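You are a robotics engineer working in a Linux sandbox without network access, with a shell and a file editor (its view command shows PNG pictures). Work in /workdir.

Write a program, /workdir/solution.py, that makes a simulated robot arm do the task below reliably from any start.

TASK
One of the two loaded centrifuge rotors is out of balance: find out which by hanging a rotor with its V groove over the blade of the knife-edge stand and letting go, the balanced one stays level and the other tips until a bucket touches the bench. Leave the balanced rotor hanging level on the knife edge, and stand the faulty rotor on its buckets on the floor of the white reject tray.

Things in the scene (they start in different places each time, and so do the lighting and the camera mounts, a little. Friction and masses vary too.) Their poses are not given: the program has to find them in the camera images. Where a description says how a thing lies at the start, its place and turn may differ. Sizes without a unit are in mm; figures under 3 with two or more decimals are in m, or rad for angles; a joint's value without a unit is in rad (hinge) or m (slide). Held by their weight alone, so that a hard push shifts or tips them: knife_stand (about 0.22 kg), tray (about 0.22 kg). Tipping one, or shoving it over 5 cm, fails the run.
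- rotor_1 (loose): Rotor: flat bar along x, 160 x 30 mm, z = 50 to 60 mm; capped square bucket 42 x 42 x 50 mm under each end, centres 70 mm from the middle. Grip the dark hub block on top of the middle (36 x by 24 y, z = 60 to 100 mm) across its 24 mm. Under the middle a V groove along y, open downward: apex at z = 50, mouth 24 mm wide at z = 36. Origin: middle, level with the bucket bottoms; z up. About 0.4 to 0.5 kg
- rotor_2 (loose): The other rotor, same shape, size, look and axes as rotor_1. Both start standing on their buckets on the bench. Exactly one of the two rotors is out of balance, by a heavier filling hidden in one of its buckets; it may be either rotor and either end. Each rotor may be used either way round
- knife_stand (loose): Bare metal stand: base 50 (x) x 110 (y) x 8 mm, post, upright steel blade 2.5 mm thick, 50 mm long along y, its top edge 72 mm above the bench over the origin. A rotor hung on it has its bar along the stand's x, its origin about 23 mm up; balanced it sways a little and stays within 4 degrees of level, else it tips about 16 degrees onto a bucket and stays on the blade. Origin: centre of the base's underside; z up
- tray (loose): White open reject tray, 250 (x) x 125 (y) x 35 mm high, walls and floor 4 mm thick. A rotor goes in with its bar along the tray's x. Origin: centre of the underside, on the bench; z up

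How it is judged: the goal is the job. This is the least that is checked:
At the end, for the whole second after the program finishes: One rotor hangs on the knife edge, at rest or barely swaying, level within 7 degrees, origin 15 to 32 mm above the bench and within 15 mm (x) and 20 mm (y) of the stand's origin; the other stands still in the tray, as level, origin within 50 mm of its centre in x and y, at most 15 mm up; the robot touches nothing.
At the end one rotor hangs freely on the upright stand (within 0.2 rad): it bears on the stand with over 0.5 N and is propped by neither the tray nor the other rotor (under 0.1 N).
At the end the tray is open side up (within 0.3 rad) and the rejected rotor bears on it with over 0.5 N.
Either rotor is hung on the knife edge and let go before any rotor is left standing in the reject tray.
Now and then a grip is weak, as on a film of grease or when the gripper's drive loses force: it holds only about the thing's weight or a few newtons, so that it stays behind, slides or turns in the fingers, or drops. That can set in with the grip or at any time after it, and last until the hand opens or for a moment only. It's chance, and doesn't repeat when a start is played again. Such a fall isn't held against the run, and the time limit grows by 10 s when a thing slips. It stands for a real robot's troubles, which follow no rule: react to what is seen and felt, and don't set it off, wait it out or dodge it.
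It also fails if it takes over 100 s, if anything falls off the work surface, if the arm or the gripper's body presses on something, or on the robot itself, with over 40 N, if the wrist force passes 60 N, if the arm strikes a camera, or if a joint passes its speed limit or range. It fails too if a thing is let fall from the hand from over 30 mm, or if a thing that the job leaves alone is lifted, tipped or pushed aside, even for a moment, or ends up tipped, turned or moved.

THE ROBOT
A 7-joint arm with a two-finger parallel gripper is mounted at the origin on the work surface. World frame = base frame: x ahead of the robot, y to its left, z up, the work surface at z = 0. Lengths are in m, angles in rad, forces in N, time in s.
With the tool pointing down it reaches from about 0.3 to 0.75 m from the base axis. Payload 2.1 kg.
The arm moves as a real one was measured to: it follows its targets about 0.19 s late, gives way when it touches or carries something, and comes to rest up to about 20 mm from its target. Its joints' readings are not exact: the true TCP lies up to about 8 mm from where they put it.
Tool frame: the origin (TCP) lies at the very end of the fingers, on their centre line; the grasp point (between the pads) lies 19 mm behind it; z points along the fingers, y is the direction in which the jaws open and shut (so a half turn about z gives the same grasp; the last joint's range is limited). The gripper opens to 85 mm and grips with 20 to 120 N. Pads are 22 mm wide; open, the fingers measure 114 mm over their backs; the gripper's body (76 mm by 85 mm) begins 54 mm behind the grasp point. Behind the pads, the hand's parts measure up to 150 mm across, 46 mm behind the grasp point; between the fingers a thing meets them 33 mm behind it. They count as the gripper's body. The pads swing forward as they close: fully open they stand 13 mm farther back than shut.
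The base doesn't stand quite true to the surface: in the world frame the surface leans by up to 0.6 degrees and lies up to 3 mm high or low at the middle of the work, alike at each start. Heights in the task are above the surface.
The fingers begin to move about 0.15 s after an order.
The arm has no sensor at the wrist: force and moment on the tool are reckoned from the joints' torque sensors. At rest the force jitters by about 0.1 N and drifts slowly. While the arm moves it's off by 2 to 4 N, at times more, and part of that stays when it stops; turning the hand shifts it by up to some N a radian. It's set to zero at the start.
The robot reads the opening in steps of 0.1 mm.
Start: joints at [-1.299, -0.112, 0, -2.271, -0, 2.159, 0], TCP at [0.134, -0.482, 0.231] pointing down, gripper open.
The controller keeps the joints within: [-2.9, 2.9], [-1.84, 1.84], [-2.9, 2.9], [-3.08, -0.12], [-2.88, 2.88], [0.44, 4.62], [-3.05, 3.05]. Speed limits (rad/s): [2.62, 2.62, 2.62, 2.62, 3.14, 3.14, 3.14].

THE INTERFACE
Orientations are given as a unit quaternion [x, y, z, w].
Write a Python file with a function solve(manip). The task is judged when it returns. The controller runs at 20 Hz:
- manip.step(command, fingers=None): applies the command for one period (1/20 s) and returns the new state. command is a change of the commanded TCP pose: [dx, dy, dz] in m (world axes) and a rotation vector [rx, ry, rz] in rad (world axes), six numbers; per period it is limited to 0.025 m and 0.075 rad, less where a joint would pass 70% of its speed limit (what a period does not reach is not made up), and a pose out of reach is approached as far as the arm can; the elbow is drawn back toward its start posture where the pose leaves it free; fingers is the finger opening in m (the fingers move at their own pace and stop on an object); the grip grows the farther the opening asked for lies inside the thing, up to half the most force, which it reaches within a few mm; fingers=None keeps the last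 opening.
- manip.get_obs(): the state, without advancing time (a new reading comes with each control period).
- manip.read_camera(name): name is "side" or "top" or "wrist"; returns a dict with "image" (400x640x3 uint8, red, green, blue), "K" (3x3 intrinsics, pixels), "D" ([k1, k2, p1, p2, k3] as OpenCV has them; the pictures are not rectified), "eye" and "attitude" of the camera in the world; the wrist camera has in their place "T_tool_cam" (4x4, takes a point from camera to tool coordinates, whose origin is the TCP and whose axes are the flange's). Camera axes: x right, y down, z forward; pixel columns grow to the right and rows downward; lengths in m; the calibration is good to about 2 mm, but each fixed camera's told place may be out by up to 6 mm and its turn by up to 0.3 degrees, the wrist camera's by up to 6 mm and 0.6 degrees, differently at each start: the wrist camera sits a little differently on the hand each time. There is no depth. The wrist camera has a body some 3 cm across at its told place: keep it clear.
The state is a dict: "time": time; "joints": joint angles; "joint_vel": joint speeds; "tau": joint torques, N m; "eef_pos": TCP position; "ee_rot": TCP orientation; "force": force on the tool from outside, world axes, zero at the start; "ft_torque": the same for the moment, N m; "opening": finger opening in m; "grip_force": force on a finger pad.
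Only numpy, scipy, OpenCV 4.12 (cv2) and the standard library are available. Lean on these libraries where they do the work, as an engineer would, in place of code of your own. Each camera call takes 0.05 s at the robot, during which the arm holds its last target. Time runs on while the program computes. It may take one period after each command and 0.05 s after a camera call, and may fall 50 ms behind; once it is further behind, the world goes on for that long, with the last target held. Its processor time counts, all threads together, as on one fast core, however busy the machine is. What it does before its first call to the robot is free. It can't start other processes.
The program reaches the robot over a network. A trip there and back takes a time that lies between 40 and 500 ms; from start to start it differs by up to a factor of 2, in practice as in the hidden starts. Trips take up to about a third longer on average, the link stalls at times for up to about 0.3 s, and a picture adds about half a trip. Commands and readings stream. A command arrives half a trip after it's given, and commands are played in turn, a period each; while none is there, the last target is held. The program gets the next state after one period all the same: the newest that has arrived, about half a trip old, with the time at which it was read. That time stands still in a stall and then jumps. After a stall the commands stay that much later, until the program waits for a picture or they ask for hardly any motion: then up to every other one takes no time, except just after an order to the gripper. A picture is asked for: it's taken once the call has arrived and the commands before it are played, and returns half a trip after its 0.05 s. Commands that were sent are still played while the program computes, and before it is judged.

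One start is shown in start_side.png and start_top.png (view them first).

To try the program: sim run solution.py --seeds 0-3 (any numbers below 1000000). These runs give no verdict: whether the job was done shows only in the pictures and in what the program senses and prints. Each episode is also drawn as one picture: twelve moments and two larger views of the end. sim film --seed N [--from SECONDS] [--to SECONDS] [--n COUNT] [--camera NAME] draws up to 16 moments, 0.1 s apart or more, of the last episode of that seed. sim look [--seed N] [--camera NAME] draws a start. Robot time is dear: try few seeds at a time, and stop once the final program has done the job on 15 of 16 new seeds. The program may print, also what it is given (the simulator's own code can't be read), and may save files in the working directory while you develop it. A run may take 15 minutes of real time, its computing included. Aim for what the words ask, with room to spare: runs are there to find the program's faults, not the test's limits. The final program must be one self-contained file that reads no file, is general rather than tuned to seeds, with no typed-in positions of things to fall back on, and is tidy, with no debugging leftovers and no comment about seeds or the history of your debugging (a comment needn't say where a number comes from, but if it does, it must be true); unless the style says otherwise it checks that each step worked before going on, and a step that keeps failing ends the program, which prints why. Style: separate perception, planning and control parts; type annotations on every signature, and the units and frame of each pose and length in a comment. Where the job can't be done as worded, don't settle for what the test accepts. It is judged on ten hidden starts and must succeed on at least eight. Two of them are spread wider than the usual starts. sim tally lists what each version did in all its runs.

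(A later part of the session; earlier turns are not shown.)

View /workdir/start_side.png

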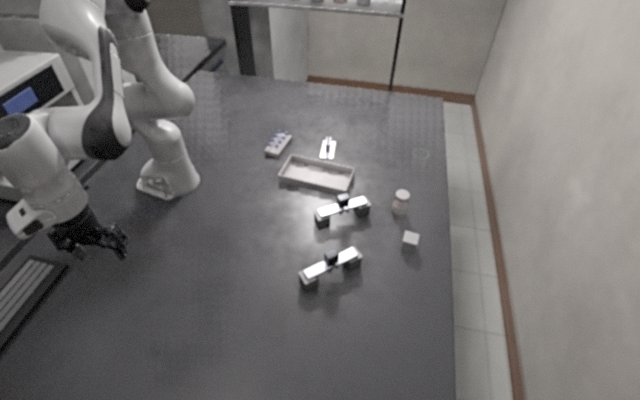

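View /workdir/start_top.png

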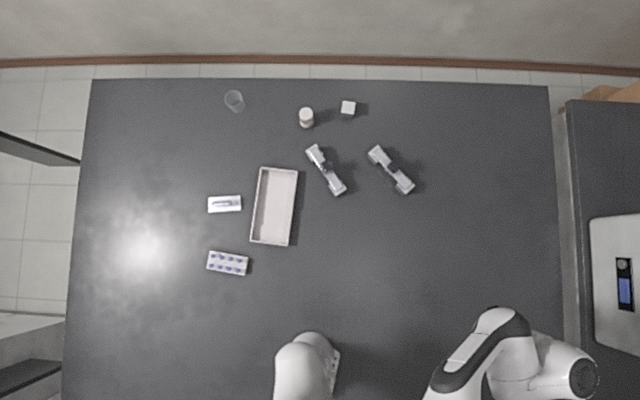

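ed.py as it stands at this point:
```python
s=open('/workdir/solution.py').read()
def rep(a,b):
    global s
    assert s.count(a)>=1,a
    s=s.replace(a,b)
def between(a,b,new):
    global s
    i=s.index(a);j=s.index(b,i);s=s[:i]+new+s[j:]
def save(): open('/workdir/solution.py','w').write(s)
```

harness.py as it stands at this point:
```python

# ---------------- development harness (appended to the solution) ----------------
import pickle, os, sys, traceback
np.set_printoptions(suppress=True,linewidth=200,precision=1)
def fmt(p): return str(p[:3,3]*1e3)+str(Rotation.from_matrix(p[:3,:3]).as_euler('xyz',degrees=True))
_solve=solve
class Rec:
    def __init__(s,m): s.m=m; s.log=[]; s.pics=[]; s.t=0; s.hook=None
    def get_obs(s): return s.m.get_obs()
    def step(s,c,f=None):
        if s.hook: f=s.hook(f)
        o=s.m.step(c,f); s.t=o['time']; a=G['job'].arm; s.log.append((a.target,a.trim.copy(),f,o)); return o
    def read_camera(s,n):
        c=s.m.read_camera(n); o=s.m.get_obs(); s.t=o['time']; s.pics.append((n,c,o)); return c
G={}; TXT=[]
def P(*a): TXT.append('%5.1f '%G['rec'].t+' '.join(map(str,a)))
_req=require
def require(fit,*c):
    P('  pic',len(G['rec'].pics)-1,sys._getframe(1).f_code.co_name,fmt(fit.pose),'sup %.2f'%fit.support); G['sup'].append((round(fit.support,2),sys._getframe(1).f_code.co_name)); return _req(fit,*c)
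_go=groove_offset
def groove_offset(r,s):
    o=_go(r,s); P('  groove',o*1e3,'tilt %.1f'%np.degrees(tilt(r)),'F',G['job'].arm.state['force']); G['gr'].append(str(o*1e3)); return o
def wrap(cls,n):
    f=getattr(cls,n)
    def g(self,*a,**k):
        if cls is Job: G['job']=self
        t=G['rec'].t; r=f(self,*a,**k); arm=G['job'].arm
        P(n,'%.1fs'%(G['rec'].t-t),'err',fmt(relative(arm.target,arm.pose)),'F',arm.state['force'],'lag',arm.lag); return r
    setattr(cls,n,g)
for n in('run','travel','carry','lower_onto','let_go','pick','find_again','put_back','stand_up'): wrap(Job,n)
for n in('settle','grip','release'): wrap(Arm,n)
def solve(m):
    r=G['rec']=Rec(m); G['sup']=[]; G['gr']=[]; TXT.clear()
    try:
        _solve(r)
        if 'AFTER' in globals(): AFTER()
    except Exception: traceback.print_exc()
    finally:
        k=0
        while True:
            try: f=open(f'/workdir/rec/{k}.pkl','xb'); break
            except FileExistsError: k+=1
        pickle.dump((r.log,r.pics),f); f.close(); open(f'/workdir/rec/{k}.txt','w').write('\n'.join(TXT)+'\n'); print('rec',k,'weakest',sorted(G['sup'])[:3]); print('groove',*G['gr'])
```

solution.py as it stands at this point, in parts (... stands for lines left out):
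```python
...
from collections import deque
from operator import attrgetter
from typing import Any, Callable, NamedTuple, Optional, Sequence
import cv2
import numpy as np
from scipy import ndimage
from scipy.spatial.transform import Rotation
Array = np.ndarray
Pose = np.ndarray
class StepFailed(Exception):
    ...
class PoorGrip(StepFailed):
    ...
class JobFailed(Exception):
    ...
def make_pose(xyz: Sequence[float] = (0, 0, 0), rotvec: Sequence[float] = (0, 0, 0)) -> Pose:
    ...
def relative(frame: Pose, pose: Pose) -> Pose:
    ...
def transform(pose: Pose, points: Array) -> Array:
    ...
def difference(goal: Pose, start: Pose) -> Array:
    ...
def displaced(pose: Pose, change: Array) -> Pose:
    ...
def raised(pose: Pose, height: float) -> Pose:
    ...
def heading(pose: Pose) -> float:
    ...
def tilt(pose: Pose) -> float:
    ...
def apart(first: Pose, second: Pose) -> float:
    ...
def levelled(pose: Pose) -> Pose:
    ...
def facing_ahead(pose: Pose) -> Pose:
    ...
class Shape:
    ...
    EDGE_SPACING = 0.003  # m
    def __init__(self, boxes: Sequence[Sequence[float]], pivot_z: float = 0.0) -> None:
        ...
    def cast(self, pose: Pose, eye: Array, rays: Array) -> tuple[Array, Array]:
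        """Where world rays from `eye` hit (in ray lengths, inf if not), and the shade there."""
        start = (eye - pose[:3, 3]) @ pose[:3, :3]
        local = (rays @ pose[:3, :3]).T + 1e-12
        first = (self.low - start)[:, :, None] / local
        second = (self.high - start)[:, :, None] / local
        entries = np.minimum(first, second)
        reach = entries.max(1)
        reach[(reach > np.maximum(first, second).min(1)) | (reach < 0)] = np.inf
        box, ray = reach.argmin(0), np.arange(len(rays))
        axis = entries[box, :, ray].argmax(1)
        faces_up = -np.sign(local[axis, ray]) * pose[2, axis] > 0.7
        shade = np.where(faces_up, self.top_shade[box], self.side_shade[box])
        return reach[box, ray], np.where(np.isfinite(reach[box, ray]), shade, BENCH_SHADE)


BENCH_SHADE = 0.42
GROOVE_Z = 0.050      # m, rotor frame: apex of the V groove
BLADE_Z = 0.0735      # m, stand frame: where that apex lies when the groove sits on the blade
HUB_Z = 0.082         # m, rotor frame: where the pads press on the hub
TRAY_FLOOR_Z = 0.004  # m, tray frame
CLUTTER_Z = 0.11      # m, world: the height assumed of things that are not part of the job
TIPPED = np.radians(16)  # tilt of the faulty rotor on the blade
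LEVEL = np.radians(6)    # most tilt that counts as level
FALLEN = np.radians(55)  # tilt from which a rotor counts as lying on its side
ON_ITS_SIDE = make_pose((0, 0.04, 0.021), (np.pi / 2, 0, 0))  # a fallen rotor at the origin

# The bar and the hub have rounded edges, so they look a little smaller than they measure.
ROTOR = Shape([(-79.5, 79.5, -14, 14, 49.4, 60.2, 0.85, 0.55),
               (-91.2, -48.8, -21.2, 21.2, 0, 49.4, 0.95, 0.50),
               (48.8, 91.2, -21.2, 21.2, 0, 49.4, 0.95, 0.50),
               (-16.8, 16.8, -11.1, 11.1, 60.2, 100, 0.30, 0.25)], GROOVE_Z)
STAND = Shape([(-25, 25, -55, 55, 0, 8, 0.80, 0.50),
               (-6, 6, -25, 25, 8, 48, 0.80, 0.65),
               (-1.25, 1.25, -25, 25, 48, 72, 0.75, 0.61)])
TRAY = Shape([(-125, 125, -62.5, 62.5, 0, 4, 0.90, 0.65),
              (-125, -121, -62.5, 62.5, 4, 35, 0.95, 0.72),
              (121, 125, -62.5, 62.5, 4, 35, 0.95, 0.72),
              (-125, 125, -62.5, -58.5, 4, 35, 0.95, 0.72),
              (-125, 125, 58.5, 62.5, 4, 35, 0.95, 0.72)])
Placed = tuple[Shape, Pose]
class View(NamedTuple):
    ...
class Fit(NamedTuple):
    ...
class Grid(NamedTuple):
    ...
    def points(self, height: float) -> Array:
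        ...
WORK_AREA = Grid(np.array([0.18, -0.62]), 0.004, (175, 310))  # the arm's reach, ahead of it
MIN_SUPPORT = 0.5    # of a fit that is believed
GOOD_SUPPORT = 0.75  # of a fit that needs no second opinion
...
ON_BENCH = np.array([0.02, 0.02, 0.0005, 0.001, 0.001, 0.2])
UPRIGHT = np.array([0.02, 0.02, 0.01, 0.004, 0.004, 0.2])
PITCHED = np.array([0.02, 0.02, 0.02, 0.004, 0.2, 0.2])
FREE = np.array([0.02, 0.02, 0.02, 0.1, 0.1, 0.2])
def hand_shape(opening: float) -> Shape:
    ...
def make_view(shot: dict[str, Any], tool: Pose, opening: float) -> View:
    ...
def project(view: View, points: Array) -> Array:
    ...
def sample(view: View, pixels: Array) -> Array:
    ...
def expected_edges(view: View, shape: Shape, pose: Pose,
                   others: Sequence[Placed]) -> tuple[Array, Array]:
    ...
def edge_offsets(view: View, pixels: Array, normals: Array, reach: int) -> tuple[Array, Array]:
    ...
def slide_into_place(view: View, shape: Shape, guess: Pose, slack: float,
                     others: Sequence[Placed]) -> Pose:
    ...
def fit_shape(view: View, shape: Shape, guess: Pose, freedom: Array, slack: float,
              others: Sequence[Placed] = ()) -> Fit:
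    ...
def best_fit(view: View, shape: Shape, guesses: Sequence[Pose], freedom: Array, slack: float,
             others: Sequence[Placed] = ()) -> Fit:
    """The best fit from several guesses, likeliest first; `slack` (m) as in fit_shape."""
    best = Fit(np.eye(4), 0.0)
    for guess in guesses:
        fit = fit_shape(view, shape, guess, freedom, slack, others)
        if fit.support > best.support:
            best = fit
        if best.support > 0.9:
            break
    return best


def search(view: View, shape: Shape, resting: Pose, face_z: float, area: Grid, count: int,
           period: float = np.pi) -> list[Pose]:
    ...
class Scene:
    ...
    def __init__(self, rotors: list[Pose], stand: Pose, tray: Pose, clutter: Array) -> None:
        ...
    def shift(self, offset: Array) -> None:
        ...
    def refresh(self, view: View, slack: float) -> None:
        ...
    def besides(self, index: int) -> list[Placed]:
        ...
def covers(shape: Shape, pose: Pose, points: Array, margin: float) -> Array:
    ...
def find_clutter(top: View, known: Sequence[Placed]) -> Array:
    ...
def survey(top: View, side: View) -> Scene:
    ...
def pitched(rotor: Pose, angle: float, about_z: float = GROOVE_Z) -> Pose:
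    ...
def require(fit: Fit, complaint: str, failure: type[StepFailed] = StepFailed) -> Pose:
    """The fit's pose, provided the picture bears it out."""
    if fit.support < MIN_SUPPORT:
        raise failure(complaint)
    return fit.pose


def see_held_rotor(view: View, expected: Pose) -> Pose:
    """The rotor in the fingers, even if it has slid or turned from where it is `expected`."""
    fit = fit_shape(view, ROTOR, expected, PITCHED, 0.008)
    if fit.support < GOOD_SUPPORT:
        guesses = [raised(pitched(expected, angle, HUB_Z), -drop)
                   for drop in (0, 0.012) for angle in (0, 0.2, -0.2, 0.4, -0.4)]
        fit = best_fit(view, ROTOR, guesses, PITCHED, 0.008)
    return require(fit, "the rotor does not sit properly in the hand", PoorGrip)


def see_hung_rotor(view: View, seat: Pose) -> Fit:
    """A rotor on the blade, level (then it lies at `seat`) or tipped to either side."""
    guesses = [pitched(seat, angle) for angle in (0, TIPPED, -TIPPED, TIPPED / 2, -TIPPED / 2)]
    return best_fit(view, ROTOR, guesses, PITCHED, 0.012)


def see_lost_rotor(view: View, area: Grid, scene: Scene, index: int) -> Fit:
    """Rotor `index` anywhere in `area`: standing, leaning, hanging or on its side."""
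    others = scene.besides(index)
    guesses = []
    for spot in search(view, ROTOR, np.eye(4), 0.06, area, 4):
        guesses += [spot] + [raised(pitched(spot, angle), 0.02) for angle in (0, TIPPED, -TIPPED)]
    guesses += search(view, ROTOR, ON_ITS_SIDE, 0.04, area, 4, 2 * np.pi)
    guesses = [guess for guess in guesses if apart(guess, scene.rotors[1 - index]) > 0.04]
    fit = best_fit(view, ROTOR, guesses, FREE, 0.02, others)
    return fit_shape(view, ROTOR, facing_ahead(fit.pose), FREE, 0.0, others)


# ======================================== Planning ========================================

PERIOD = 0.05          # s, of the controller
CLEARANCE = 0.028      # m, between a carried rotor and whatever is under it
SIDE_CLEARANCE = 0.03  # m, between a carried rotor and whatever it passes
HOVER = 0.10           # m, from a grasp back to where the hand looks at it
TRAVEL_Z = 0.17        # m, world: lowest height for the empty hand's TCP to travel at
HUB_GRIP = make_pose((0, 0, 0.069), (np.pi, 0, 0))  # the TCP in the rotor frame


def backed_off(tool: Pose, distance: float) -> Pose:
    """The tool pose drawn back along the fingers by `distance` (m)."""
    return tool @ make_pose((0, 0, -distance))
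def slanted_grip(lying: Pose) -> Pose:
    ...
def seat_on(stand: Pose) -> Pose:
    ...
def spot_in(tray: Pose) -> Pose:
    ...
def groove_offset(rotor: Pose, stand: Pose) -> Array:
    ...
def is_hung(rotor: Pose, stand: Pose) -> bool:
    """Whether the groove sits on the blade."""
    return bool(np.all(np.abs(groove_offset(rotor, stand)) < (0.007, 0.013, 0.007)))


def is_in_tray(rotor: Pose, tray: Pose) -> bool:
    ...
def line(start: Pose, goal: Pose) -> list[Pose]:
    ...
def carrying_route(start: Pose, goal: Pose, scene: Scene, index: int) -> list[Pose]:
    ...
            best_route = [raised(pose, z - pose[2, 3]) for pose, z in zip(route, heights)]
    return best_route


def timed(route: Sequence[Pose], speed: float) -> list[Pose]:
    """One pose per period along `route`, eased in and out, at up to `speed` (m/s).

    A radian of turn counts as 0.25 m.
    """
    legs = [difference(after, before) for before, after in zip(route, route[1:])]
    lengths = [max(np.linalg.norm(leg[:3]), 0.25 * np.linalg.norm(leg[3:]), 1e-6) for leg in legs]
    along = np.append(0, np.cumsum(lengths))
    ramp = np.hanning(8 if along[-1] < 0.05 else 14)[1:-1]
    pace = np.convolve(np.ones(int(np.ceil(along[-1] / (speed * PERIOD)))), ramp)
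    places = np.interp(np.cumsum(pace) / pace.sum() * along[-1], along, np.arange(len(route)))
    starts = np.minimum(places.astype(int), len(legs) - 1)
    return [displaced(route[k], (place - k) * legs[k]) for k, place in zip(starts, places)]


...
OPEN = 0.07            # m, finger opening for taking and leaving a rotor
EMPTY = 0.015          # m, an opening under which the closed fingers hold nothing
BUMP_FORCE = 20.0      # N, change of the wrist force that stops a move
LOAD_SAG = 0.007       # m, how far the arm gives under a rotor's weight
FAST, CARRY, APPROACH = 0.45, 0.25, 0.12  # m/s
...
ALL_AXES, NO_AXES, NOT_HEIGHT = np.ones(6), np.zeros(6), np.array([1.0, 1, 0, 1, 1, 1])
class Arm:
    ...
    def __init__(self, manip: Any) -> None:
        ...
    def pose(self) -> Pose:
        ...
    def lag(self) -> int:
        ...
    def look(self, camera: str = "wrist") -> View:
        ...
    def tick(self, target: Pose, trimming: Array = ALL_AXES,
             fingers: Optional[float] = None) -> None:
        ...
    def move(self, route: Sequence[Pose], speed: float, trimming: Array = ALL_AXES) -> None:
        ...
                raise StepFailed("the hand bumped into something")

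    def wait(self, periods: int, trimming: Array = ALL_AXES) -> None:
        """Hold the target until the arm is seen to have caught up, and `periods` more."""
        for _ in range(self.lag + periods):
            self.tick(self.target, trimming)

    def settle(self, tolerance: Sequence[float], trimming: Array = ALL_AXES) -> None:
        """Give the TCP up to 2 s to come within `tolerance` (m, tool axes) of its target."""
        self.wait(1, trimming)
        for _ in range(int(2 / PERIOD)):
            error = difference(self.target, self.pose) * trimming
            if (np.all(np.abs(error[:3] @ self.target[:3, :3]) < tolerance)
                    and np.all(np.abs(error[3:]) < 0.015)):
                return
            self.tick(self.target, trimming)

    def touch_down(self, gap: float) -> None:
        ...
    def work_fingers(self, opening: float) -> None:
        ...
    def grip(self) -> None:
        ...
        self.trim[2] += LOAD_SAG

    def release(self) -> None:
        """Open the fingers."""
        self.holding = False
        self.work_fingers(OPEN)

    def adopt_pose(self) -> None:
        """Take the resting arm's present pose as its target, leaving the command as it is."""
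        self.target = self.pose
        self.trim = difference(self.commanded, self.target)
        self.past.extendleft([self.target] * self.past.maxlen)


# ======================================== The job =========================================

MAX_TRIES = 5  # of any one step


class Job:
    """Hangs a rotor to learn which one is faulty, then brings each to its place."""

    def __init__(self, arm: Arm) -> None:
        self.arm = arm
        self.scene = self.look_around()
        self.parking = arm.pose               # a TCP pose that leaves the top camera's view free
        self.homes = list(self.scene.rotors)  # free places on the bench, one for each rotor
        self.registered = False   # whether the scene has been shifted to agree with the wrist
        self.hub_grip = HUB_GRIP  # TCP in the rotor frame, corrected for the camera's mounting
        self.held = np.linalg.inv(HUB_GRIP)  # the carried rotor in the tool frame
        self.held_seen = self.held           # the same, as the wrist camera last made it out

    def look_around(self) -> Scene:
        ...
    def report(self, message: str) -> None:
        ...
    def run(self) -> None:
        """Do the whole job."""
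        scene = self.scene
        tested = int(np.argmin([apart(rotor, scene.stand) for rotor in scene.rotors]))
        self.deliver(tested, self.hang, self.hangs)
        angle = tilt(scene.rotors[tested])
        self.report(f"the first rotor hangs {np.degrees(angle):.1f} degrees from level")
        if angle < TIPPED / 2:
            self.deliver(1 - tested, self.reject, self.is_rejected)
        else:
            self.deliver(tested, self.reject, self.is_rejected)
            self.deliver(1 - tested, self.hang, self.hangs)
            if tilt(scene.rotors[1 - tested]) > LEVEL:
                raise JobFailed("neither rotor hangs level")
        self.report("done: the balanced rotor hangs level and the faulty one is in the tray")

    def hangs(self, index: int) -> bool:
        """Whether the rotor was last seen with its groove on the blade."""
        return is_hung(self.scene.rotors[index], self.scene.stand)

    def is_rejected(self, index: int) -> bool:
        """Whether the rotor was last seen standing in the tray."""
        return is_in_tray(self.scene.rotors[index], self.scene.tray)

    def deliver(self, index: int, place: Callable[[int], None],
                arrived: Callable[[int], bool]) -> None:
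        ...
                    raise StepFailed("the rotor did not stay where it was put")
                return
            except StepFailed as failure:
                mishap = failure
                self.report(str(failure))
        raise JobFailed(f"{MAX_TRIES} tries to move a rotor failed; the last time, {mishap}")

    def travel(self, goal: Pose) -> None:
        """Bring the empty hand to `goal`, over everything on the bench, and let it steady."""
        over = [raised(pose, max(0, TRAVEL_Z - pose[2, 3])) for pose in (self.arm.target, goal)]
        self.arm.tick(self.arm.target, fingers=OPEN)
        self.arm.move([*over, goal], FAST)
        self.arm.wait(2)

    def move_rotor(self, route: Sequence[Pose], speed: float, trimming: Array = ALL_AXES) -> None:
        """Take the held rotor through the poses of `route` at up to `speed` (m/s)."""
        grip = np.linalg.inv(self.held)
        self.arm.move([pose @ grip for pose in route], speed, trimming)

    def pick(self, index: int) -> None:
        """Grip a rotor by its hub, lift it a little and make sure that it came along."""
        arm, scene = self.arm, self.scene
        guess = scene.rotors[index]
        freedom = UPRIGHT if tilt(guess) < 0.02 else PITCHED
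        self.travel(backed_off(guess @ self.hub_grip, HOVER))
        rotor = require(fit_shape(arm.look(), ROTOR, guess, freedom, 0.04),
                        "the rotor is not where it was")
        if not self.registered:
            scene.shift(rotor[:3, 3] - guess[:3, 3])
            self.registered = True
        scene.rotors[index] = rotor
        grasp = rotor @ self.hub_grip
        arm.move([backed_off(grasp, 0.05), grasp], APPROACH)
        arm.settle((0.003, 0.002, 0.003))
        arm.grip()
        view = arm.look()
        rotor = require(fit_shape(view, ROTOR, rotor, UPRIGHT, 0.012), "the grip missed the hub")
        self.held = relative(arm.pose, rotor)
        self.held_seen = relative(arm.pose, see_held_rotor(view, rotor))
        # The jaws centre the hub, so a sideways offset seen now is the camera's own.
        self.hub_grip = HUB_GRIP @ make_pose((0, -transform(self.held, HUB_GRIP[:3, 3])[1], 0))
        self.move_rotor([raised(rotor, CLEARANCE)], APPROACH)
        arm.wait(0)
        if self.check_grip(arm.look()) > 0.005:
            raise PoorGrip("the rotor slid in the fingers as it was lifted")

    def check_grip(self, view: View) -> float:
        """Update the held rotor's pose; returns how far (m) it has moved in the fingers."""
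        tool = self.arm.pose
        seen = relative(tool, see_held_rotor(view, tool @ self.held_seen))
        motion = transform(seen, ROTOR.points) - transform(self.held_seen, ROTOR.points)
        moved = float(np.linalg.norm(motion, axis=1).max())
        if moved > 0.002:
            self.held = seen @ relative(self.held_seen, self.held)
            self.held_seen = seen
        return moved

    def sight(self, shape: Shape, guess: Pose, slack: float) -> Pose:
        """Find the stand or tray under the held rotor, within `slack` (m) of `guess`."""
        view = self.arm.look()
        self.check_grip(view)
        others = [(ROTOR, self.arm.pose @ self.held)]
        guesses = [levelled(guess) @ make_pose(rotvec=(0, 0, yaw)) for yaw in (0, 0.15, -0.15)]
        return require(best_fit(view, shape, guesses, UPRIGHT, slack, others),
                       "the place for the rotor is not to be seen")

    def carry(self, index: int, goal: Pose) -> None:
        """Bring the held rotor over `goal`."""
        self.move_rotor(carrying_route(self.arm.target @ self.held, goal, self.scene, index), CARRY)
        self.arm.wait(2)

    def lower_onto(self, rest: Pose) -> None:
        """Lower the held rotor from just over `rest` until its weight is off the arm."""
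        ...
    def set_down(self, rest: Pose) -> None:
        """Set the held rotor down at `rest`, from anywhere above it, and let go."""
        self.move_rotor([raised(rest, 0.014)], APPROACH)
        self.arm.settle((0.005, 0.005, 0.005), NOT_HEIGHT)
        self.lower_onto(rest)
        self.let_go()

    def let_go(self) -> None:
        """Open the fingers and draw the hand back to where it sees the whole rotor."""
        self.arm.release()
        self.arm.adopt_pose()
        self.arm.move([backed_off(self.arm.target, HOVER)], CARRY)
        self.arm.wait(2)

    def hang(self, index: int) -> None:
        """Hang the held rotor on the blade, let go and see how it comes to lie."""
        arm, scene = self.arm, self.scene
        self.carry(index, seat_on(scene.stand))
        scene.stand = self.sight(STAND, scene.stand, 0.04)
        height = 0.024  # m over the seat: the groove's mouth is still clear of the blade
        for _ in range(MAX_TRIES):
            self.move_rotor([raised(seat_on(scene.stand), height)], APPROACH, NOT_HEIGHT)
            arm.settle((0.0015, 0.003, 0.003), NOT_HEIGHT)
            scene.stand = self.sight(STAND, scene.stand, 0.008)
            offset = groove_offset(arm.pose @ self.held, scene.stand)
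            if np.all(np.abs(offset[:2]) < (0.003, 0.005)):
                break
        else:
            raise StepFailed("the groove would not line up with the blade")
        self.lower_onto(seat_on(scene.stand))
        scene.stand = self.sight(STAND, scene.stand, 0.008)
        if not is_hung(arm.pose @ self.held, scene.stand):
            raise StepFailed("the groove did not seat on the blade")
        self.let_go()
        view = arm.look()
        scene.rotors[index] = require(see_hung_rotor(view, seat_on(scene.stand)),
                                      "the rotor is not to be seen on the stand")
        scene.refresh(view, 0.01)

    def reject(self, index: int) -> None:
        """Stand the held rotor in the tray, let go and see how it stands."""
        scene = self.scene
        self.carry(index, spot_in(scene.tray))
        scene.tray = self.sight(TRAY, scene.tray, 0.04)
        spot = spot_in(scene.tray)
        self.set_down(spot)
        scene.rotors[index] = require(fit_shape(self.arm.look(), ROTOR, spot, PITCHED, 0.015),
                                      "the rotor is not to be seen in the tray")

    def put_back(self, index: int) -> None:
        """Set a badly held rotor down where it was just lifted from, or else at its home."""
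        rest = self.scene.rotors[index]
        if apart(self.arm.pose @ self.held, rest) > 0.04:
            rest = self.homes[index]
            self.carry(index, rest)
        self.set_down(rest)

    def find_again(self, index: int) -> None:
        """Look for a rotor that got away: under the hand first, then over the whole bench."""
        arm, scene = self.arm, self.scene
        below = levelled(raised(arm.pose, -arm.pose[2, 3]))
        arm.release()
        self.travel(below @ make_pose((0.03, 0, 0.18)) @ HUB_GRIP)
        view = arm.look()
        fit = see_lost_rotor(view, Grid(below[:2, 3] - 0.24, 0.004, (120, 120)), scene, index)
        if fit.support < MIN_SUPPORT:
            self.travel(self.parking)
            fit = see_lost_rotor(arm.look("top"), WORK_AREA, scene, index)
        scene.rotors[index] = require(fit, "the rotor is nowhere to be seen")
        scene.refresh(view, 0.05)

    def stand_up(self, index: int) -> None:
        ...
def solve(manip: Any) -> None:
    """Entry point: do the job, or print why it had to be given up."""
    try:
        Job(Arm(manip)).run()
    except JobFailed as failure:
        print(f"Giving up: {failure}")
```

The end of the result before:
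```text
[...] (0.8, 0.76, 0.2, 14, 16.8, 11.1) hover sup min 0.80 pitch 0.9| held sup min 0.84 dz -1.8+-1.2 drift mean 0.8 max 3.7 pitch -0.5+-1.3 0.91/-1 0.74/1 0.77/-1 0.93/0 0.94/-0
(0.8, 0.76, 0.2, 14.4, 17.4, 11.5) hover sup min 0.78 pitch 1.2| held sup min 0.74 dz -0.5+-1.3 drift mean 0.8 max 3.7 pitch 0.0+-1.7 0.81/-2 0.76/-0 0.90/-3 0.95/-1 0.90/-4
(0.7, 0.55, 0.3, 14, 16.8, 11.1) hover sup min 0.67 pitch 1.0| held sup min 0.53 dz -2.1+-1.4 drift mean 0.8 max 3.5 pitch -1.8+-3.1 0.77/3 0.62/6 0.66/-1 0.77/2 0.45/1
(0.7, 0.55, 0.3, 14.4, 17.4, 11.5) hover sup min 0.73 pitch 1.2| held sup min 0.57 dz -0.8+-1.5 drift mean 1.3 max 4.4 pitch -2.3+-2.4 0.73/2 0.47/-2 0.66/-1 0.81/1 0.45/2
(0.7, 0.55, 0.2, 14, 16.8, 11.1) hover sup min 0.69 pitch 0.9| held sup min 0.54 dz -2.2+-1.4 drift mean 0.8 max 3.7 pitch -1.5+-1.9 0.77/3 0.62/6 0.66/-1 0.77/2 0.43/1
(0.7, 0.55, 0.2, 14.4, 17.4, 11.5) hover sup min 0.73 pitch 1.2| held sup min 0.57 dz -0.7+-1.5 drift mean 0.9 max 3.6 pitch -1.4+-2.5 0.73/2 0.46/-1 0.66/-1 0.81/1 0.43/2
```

```bash
cd /workdir; python3 - <<'E'
from ed import *
rep("-14, 14, 49.4, 60.2, 0.85, 0.55","-14.1, 14.1, 49.4, 60.2, 0.85, 0.66");rep("-16.8, 16.8, -11.1, 11.1","-17, 17, -11.2, 11.2")
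between("def see_held_rotor","def see_lost_rotor",'''def see_held_rotor(view: View, expected: Pose, others: Sequence[Placed]) -> Pose:
    """The rotor in the fingers: at `expected`, unless it has visibly slid or turned."""
    fit = fit_shape(view, ROTOR, expected, PITCHED, 0.0, others)
    if fit.support < GOOD_SUPPORT:
        guesses = [raised(pitched(expected, angle, HUB_Z), -drop)
                   for drop in (0, 0.012) for angle in (0, 0.2, -0.2, 0.4, -0.4)]
        fit = best_fit(view, ROTOR, guesses, PITCHED, 0.008, others)
    seen = require(fit, "the rotor does not sit properly in the hand", PoorGrip)
    edges = expected_edges(view, ROTOR, seen, others)[0]
    motion = project(view, transform(expected @ np.linalg.inv(seen), edges)) - project(view, edges)
    return seen if np.linalg.norm(motion, axis=1).max(initial=0) > 4 else expected


def see_hung_rotor(view: View, seat: Pose, others: Sequence[Placed]) -> Fit:
    """A rotor on the blade, level (then it lies at `seat`) or tipped to either side."""
    guesses = [pitched(seat, angle) for angle in (0, TIPPED, -TIPPED, TIPPED / 2, -TIPPED / 2)]
    return best_fit(view, ROTOR, guesses, PITCHED, 0.012, others)


''')
rep("best.support > 0.9:","best.support > 0.95:")
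rep("(0.007, 0.013, 0.007)","(0.004, 0.013, 0.006)")
rep("counts as 0.25 m","counts as 0.4 m");rep("0.25 * np.linalg.norm(leg","0.4 * np.linalg.norm(leg")
rep('''    def settle(''','''    def steady(self) -> None:
        """Wait, for a second at most, until the arm is still enough for a picture."""
        self.wait(0)
        places = [self.pose[:3, 3]]
        for _ in range(int(1 / PERIOD)):
            self.tick(self.target)
            places.append(self.pose[:3, 3])
            if len(places) > 3 and np.ptp(places[-4:], axis=0).max() < 0.0015:
                return

    def settle(''')
between("    def adopt_pose","\n\n# =====",'''    def adopt_pose(self, forget_command: bool = False) -> None:
        """Take the resting arm's present pose as its target, without moving it.

        `forget_command` is for when the robot has cut commands short, so that their sum no
        longer tells what it is holding to.
        """
        self.target = self.pose
        if forget_command:
            self.commanded = self.pose
        self.trim = difference(self.commanded, self.target)
        self.past.extendleft([self.target] * self.past.maxlen)
''')
between("    def travel","    def move_rotor",'''    def travel(self, goal: Pose, speed: float = FAST) -> None:
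        """Bring the open hand to rest at `goal`, over everything, at up to `speed` (m/s)."""
        arm = self.arm
        arm.tick(arm.target, fingers=OPEN)
        for pace in (speed, APPROACH):
            over = [raised(pose, max(0, TRAVEL_Z - pose[2, 3])) for pose in (arm.target, goal)]
            arm.move([*over, goal], pace)
            arm.steady()
            error = difference(arm.commanded, arm.pose)
            if np.linalg.norm(error[:3]) < 0.035 and np.linalg.norm(error[3:]) < 0.08:
                return
            arm.adopt_pose(forget_command=True)
        raise StepFailed("the arm cannot reach the place")

''')
rep('''        self.held_seen = self.held           # the same, as the wrist camera last made it out
''','')
between("    def pick(","    def carry(",'''    def pick(self, index: int) -> None:
        """Grip a rotor by its hub, lift it a little and make sure that it came along."""
        arm, scene = self.arm, self.scene
        guess = scene.rotors[index]
        freedom = UPRIGHT if tilt(guess) < 0.02 else PITCHED
        self.travel(backed_off(guess @ self.hub_grip, HOVER))
        rotor = require(fit_shape(arm.look(), ROTOR, guess, freedom, 0.04, scene.besides(index)),
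                        "the rotor is not where it was")
        if not self.registered:
            scene.shift(rotor[:3, 3] - guess[:3, 3])
            self.registered = True
        scene.rotors[index] = rotor
        arm.move([backed_off(rotor @ self.hub_grip, 0.06), rotor @ self.hub_grip], APPROACH)
        arm.settle((0.003, 0.002, 0.003))
        arm.grip()
        self.held = relative(arm.pose, rotor)
        rotor = require(fit_shape(arm.look(), ROTOR, rotor, UPRIGHT, 0.012, scene.besides(index)),
                        "the grip disturbed the rotor", PoorGrip)
        self.held = relative(arm.pose, rotor)
        # The jaws centre the hub, so a sideways offset seen now is the camera's own.
        self.hub_grip = HUB_GRIP @ make_pose((0, -transform(self.held, HUB_GRIP[:3, 3])[1], 0))
        self.move_rotor([raised(rotor, CLEARANCE)], APPROACH)
        arm.wait(0)
        if self.check_grip(arm.look(), index) > 0.008:
            raise PoorGrip("the rotor slid in the fingers as it was lifted")

    def check_grip(self, view: View, index: int) -> float:
        """Update the held rotor's pose; returns how far (m) it has moved in the fingers."""
        expected = self.arm.pose @ self.held
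        seen = see_held_rotor(view, expected, self.scene.besides(index))
        self.held = relative(self.arm.pose, seen)
        motion = transform(seen, ROTOR.points) - transform(expected, ROTOR.points)
        return float(np.linalg.norm(motion, axis=1).max())

    def sight(self, view: View, shape: Shape, guess: Pose, slack: float) -> Pose:
        """Find the stand or tray under the held rotor, within `slack` (m) of `guess`."""
        others = [(ROTOR, self.arm.pose @ self.held)]
        guesses = [levelled(guess) @ make_pose(rotvec=(0, 0, yaw)) for yaw in (0, 0.15, -0.15)]
        return require(best_fit(view, shape, guesses, UPRIGHT, slack, others),
                       "the place for the rotor is not to be seen")

    def sight_blade(self, index: int, slack: float) -> Array:
        """Find the stand (within `slack`, m) and the held rotor; returns their groove_offset."""
        view = self.arm.look()
        self.check_grip(view, index)
        self.scene.stand = self.sight(view, STAND, self.scene.stand, slack)
        return groove_offset(self.arm.pose @ self.held, self.scene.stand)

''')
rep('''self.scene, index), CARRY)
        self.arm.wait(2)''','''self.scene, index), CARRY)
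        self.arm.steady()''')
rep('''HOVER)], CARRY)
        self.arm.wait(2)''','''HOVER)], CARRY)
        self.arm.steady()''')
rep('''        self.move_rotor([raised(rest, 0.014)], APPROACH)
        self.arm.settle((0.005, 0.005, 0.005), NOT_HEIGHT)''','''        self.move_rotor([raised(rest, 0.022)], APPROACH)
        self.arm.settle((0.005, 0.005, 0.005), NOT_HEIGHT)''')
between("    def hang(self","    def put_back",'''    def hang(self, index: int) -> None:
        """Hang the held rotor on the blade, let go and see how it comes to lie."""
        arm, scene = self.arm, self.scene
        self.carry(index, seat_on(scene.stand))
        self.sight_blade(index, 0.04)
        aligned = False
        for _ in range(MAX_TRIES):
            self.move_rotor([raised(seat_on(scene.stand), ALIGNING_HEIGHT)], APPROACH, NOT_HEIGHT)
            if aligned:
                break
            arm.settle((0.002, 0.003, 0.003), NOT_HEIGHT)
            aligned = np.all(np.abs(self.sight_blade(index, 0.008)[:2]) < (0.003, 0.005))
        else:
            raise StepFailed("the groove would not line up with the blade")
        self.lower_onto(seat_on(scene.stand))
        self.sight_blade(index, 0.008)
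        if not is_hung(arm.pose @ self.held, scene.stand):
            raise StepFailed("the groove did not seat on the blade")
        self.let_go()
        self.observe_hung(index)

    def observe_hung(self, index: int) -> None:
        """See, from over the stand, how the rotor lies on it."""
        scene, view = self.scene, self.arm.look()
        fit = see_hung_rotor(view, seat_on(scene.stand), scene.besides(index))
        scene.rotors[index] = require(fit, "the rotor is not to be seen on the stand")
        scene.refresh(view, 0.01)

    def await_rest(self, index: int) -> None:
        """Watch the hanging rotor until it barely sways, as long as there is time."""
        arm, scene = self.arm, self.scene
        self.travel(backed_off(seat_on(scene.stand) @ self.hub_grip, HOVER))
        self.observe_hung(index)
        deadline = min(arm.state["time"] + 20, TIME_LIMIT - 5)
        slopes: list[float] = []
        while arm.state["time"] < deadline and (len(slopes) < 7 or np.ptp(slopes[-7:]) > SWAY):
            fit = fit_shape(arm.look(), ROTOR, scene.rotors[index], PITCHED, 0.003,
                            scene.besides(index))
            slopes.append(fit.pose[2, 0])

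    def reject(self, index: int) -> None:
        """Stand the held rotor in the tray, let go and see how it stands."""
        arm, scene = self.arm, self.scene
        self.carry(index, spot_in(scene.tray))
        scene.tray = self.sight(arm.look(), TRAY, scene.tray, 0.04)
        self.set_down(spot_in(scene.tray))
        fit = fit_shape(arm.look(), ROTOR, spot_in(scene.tray), UPRIGHT, 0.03, scene.besides(index))
        scene.rotors[index] = require(fit, "the rotor is not to be seen in the tray")

''')
between("        if angle < TIPPED / 2:","    def is_rejected",'''        balanced = tested if angle < TIPPED / 2 else 1 - tested
        self.deliver(1 - balanced, self.reject, self.is_rejected)
        if not self.hangs_level(balanced):
            self.deliver(balanced, self.hang, self.hangs_level)
        self.await_rest(balanced)
        if not self.hangs_level(balanced):
            raise JobFailed("the balanced rotor has not stayed level on the blade")
        self.report("done: the balanced rotor hangs level and the faulty one is in the tray")

    def hangs(self, index: int) -> bool:
        """Whether the rotor was last seen with its groove on the blade."""
        return is_hung(self.scene.rotors[index], self.scene.stand)

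    def hangs_level(self, index: int) -> bool:
        """Whether the rotor was last seen hanging level on the blade."""
        return self.hangs(index) and tilt(self.scene.rotors[index]) < LEVEL

''')
rep("except JobFailed as","except (JobFailed, StepFailed) as")
rep("MAX_TRIES = 5  # of any one step","MAX_TRIES = 5           # of any one step\nTIME_LIMIT = 100.0      # s\nSWAY = np.radians(0.8)  # swing from end to end that counts as barely swaying")
rep("TRAVEL_Z = 0.17 ","ALIGNING_HEIGHT = 0.024  # m, over the seat: the groove's mouth is still clear of the blade\nTRAVEL_Z = 0.17 ")
rep('''        if fit.support < MIN_SUPPORT:
            self.travel(self.parking)''','''        if fit.support < GOOD_SUPPORT:
            self.travel(self.parking)''')
save()
h=open('harness.py').read()
h=h.replace("def solve(m):",'''_fs=fit_shape
def fit_shape(*a):
    f=_fs(*a)
    if sys._getframe(1).f_code.co_name=='await_rest': G.setdefault('sw',[]).append(np.degrees(f.pose[2,0]))
    return f
def solve(m):''').replace("G['gr']=[];","G['gr']=[]; G['sw']=[];")
h+='''        w=G['sw']; print('sway ptp',[round(float(np.ptp(w[i:i+7])),1) for i in range(0,max(1,len(w)-6),5)] if w else None,'mean %.1f'%np.mean(w or [99]),'weak ticks',[round(l[3]['time'],1) for l in r.log if .016<l[3]['opening']<.0245 and l[3]['grip_force']<30][::4])
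'''
open('harness.py','w').write(h)
E
cat solution.py harness.py > dev.py; sim run dev.py --seeds 6-9
```

```text
seed 6: ran (61.76 s, 2.06 s of it while the program computed)
  peaks (forces smoothed over 0.04 s; joint_speed as a share of its limit): {'wrist_N': 7.08, 'joint_speed': 0.45}
  printed:
    [ 20.6 s] the first rotor hangs 16.8 degrees from level
    [ 60.3 s] done: the balanced rotor hangs level and the faulty one is in the tray
    rec 6 weakest [(0.74, 'reject'), (0.84, 'pick'), (0.84, 'see_held_rotor')]
    groove [ -2.5   1.4 109.3] [-0.  -2.  28.3] [-0.3 -1.3  0.3] [-0.3 -1.3  0.3] [-1.  -2.1  0.5] [-168.7 -468.7  -23.5] [ -5.1   2.3 111.5] [ 1.3 -5.2 21.4] [-1.1 -2.9 20.5] [-0.3 -0.5  1. ] [-0.3 -0.5  1. ] [-0.4 -0.9  0.9] [-0.5 -1.   0.9]
    sway ptp [0.3] mean 0.5 weak ticks []
seed 7: ran (59.68 s, 2.04 s of it while the program computed)
  peaks (forces smoothed over 0.04 s; joint_speed as a share of its limit): {'wrist_N': 7.09, 'joint_speed': 0.54}
  printed:
    [ 21.3 s] the first rotor hangs 16.8 degrees from level
    [ 58.2 s] done: the balanced rotor hangs level and the faulty one is in the tray
    rec 5 weakest [(0.79, 'sight'), (0.83, 'see_held_rotor'), (0.84, 'see_held_rotor')]
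    groove [ -7.2 -11.4 114.3] [ 0.9 -3.3 24.5] [-1.3 -0.5  1.8] [-1.3 -0.5  1.8] [-1.8 -1.1  1.7] [ 165.7 -446.9  -23.7] [ -4.9  -7.2 115.1] [ 3.  -0.  19.7] [-0.7 -0.4 19.5] [-1.3 -2.5  1.7] [-1.3 -2.5  1.7] [-1.  -3.3  1.3] [-1.5 -3.4  1.9]
    sway ptp [0.4] mean 0.6 weak ticks [19.1, 42.0]
seed 8: ran (67.71 s, 2.15 s of it while the program computed)
  peaks (forces smoothed over 0.04 s; joint_speed as a share of its limit): {'wrist_N': 7.94, 'joint_speed': 0.63}
  printed:
    [ 24.2 s] the first rotor hangs 15.9 degrees from level
    [ 66.3 s] done: the balanced rotor hangs level and the faulty one is in the tray
    rec 7 weakest [(0.8, 'see_held_rotor'), (0.85, 'see_held_rotor'), (0.86, 'see_held_rotor')]
    groove [-13.2   4.9  81.6] [ 1.1 -2.9 25.5] [-0.4 -0.1  1.7] [-0.4 -0.1  1.7] [-0.6 -1.   0.3] [-147.4 -312.8  -24.3] [-3.2  2.7 71.1] [ 0.2 -3.6 18.9] [-0.3  0.3  1.4] [-0.3  0.3  1.4] [-0.3 -0.1  1.1] [-0.3 -0.1  1. ]
    sway ptp [0.2] mean 0.1 weak ticks [30.5]
seed 9: ran (68.49 s, 2.39 s of it while the program computed)
  peaks (forces smoothed over 0.04 s; joint_speed as a share of its limit): {'wrist_N': 6.69, 'joint_speed': 0.39}
  printed:
    [ 19.3 s] the first rotor hangs 16.5 degrees from level
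    [ 41.8 s] the rotor slipped out of the fingers
    [ 67.1 s] done: the balanced rotor hangs level and the faulty one is in the tray
    rec 8 weakest [(0.89, 'pick'), (0.89, 'see_held_rotor'), (0.9, 'pick')]
    groove [ 3.2 -3.6 74. ] [-1.3 -0.7 29.7] [ 0.5 -0.1  0.8] [ 0.5 -0.1  0.8] [-1.2 -0.2  1.3] [-192.5 -569.9  -25.8] [-198.3 -572.6  -25.4] [ 4.8 -3.4 74.6] [-1.8 -1.2 27.4] [-0.4 -0.2  1.6] [-0.4 -0.2  1.6] [-0.5 -0.6  1.1] [-0.4 -0.6  1.6]
    sway ptp [1.2, 1.1, 1.0, 0.7] mean -0.2 weak ticks [7.8, 8.0, 41.1, 41.3, 41.5, 41.7]
seed 6 drawn, picture: /workdir/pics/film_22_6.png
seed 7 drawn, picture: /workdir/pics/film_22_7.png
seed 8 drawn, picture: /workdir/pics/film_22_8.png
seed 9 drawn, picture: /workdir/pics/film_22_9.png
4 run
```

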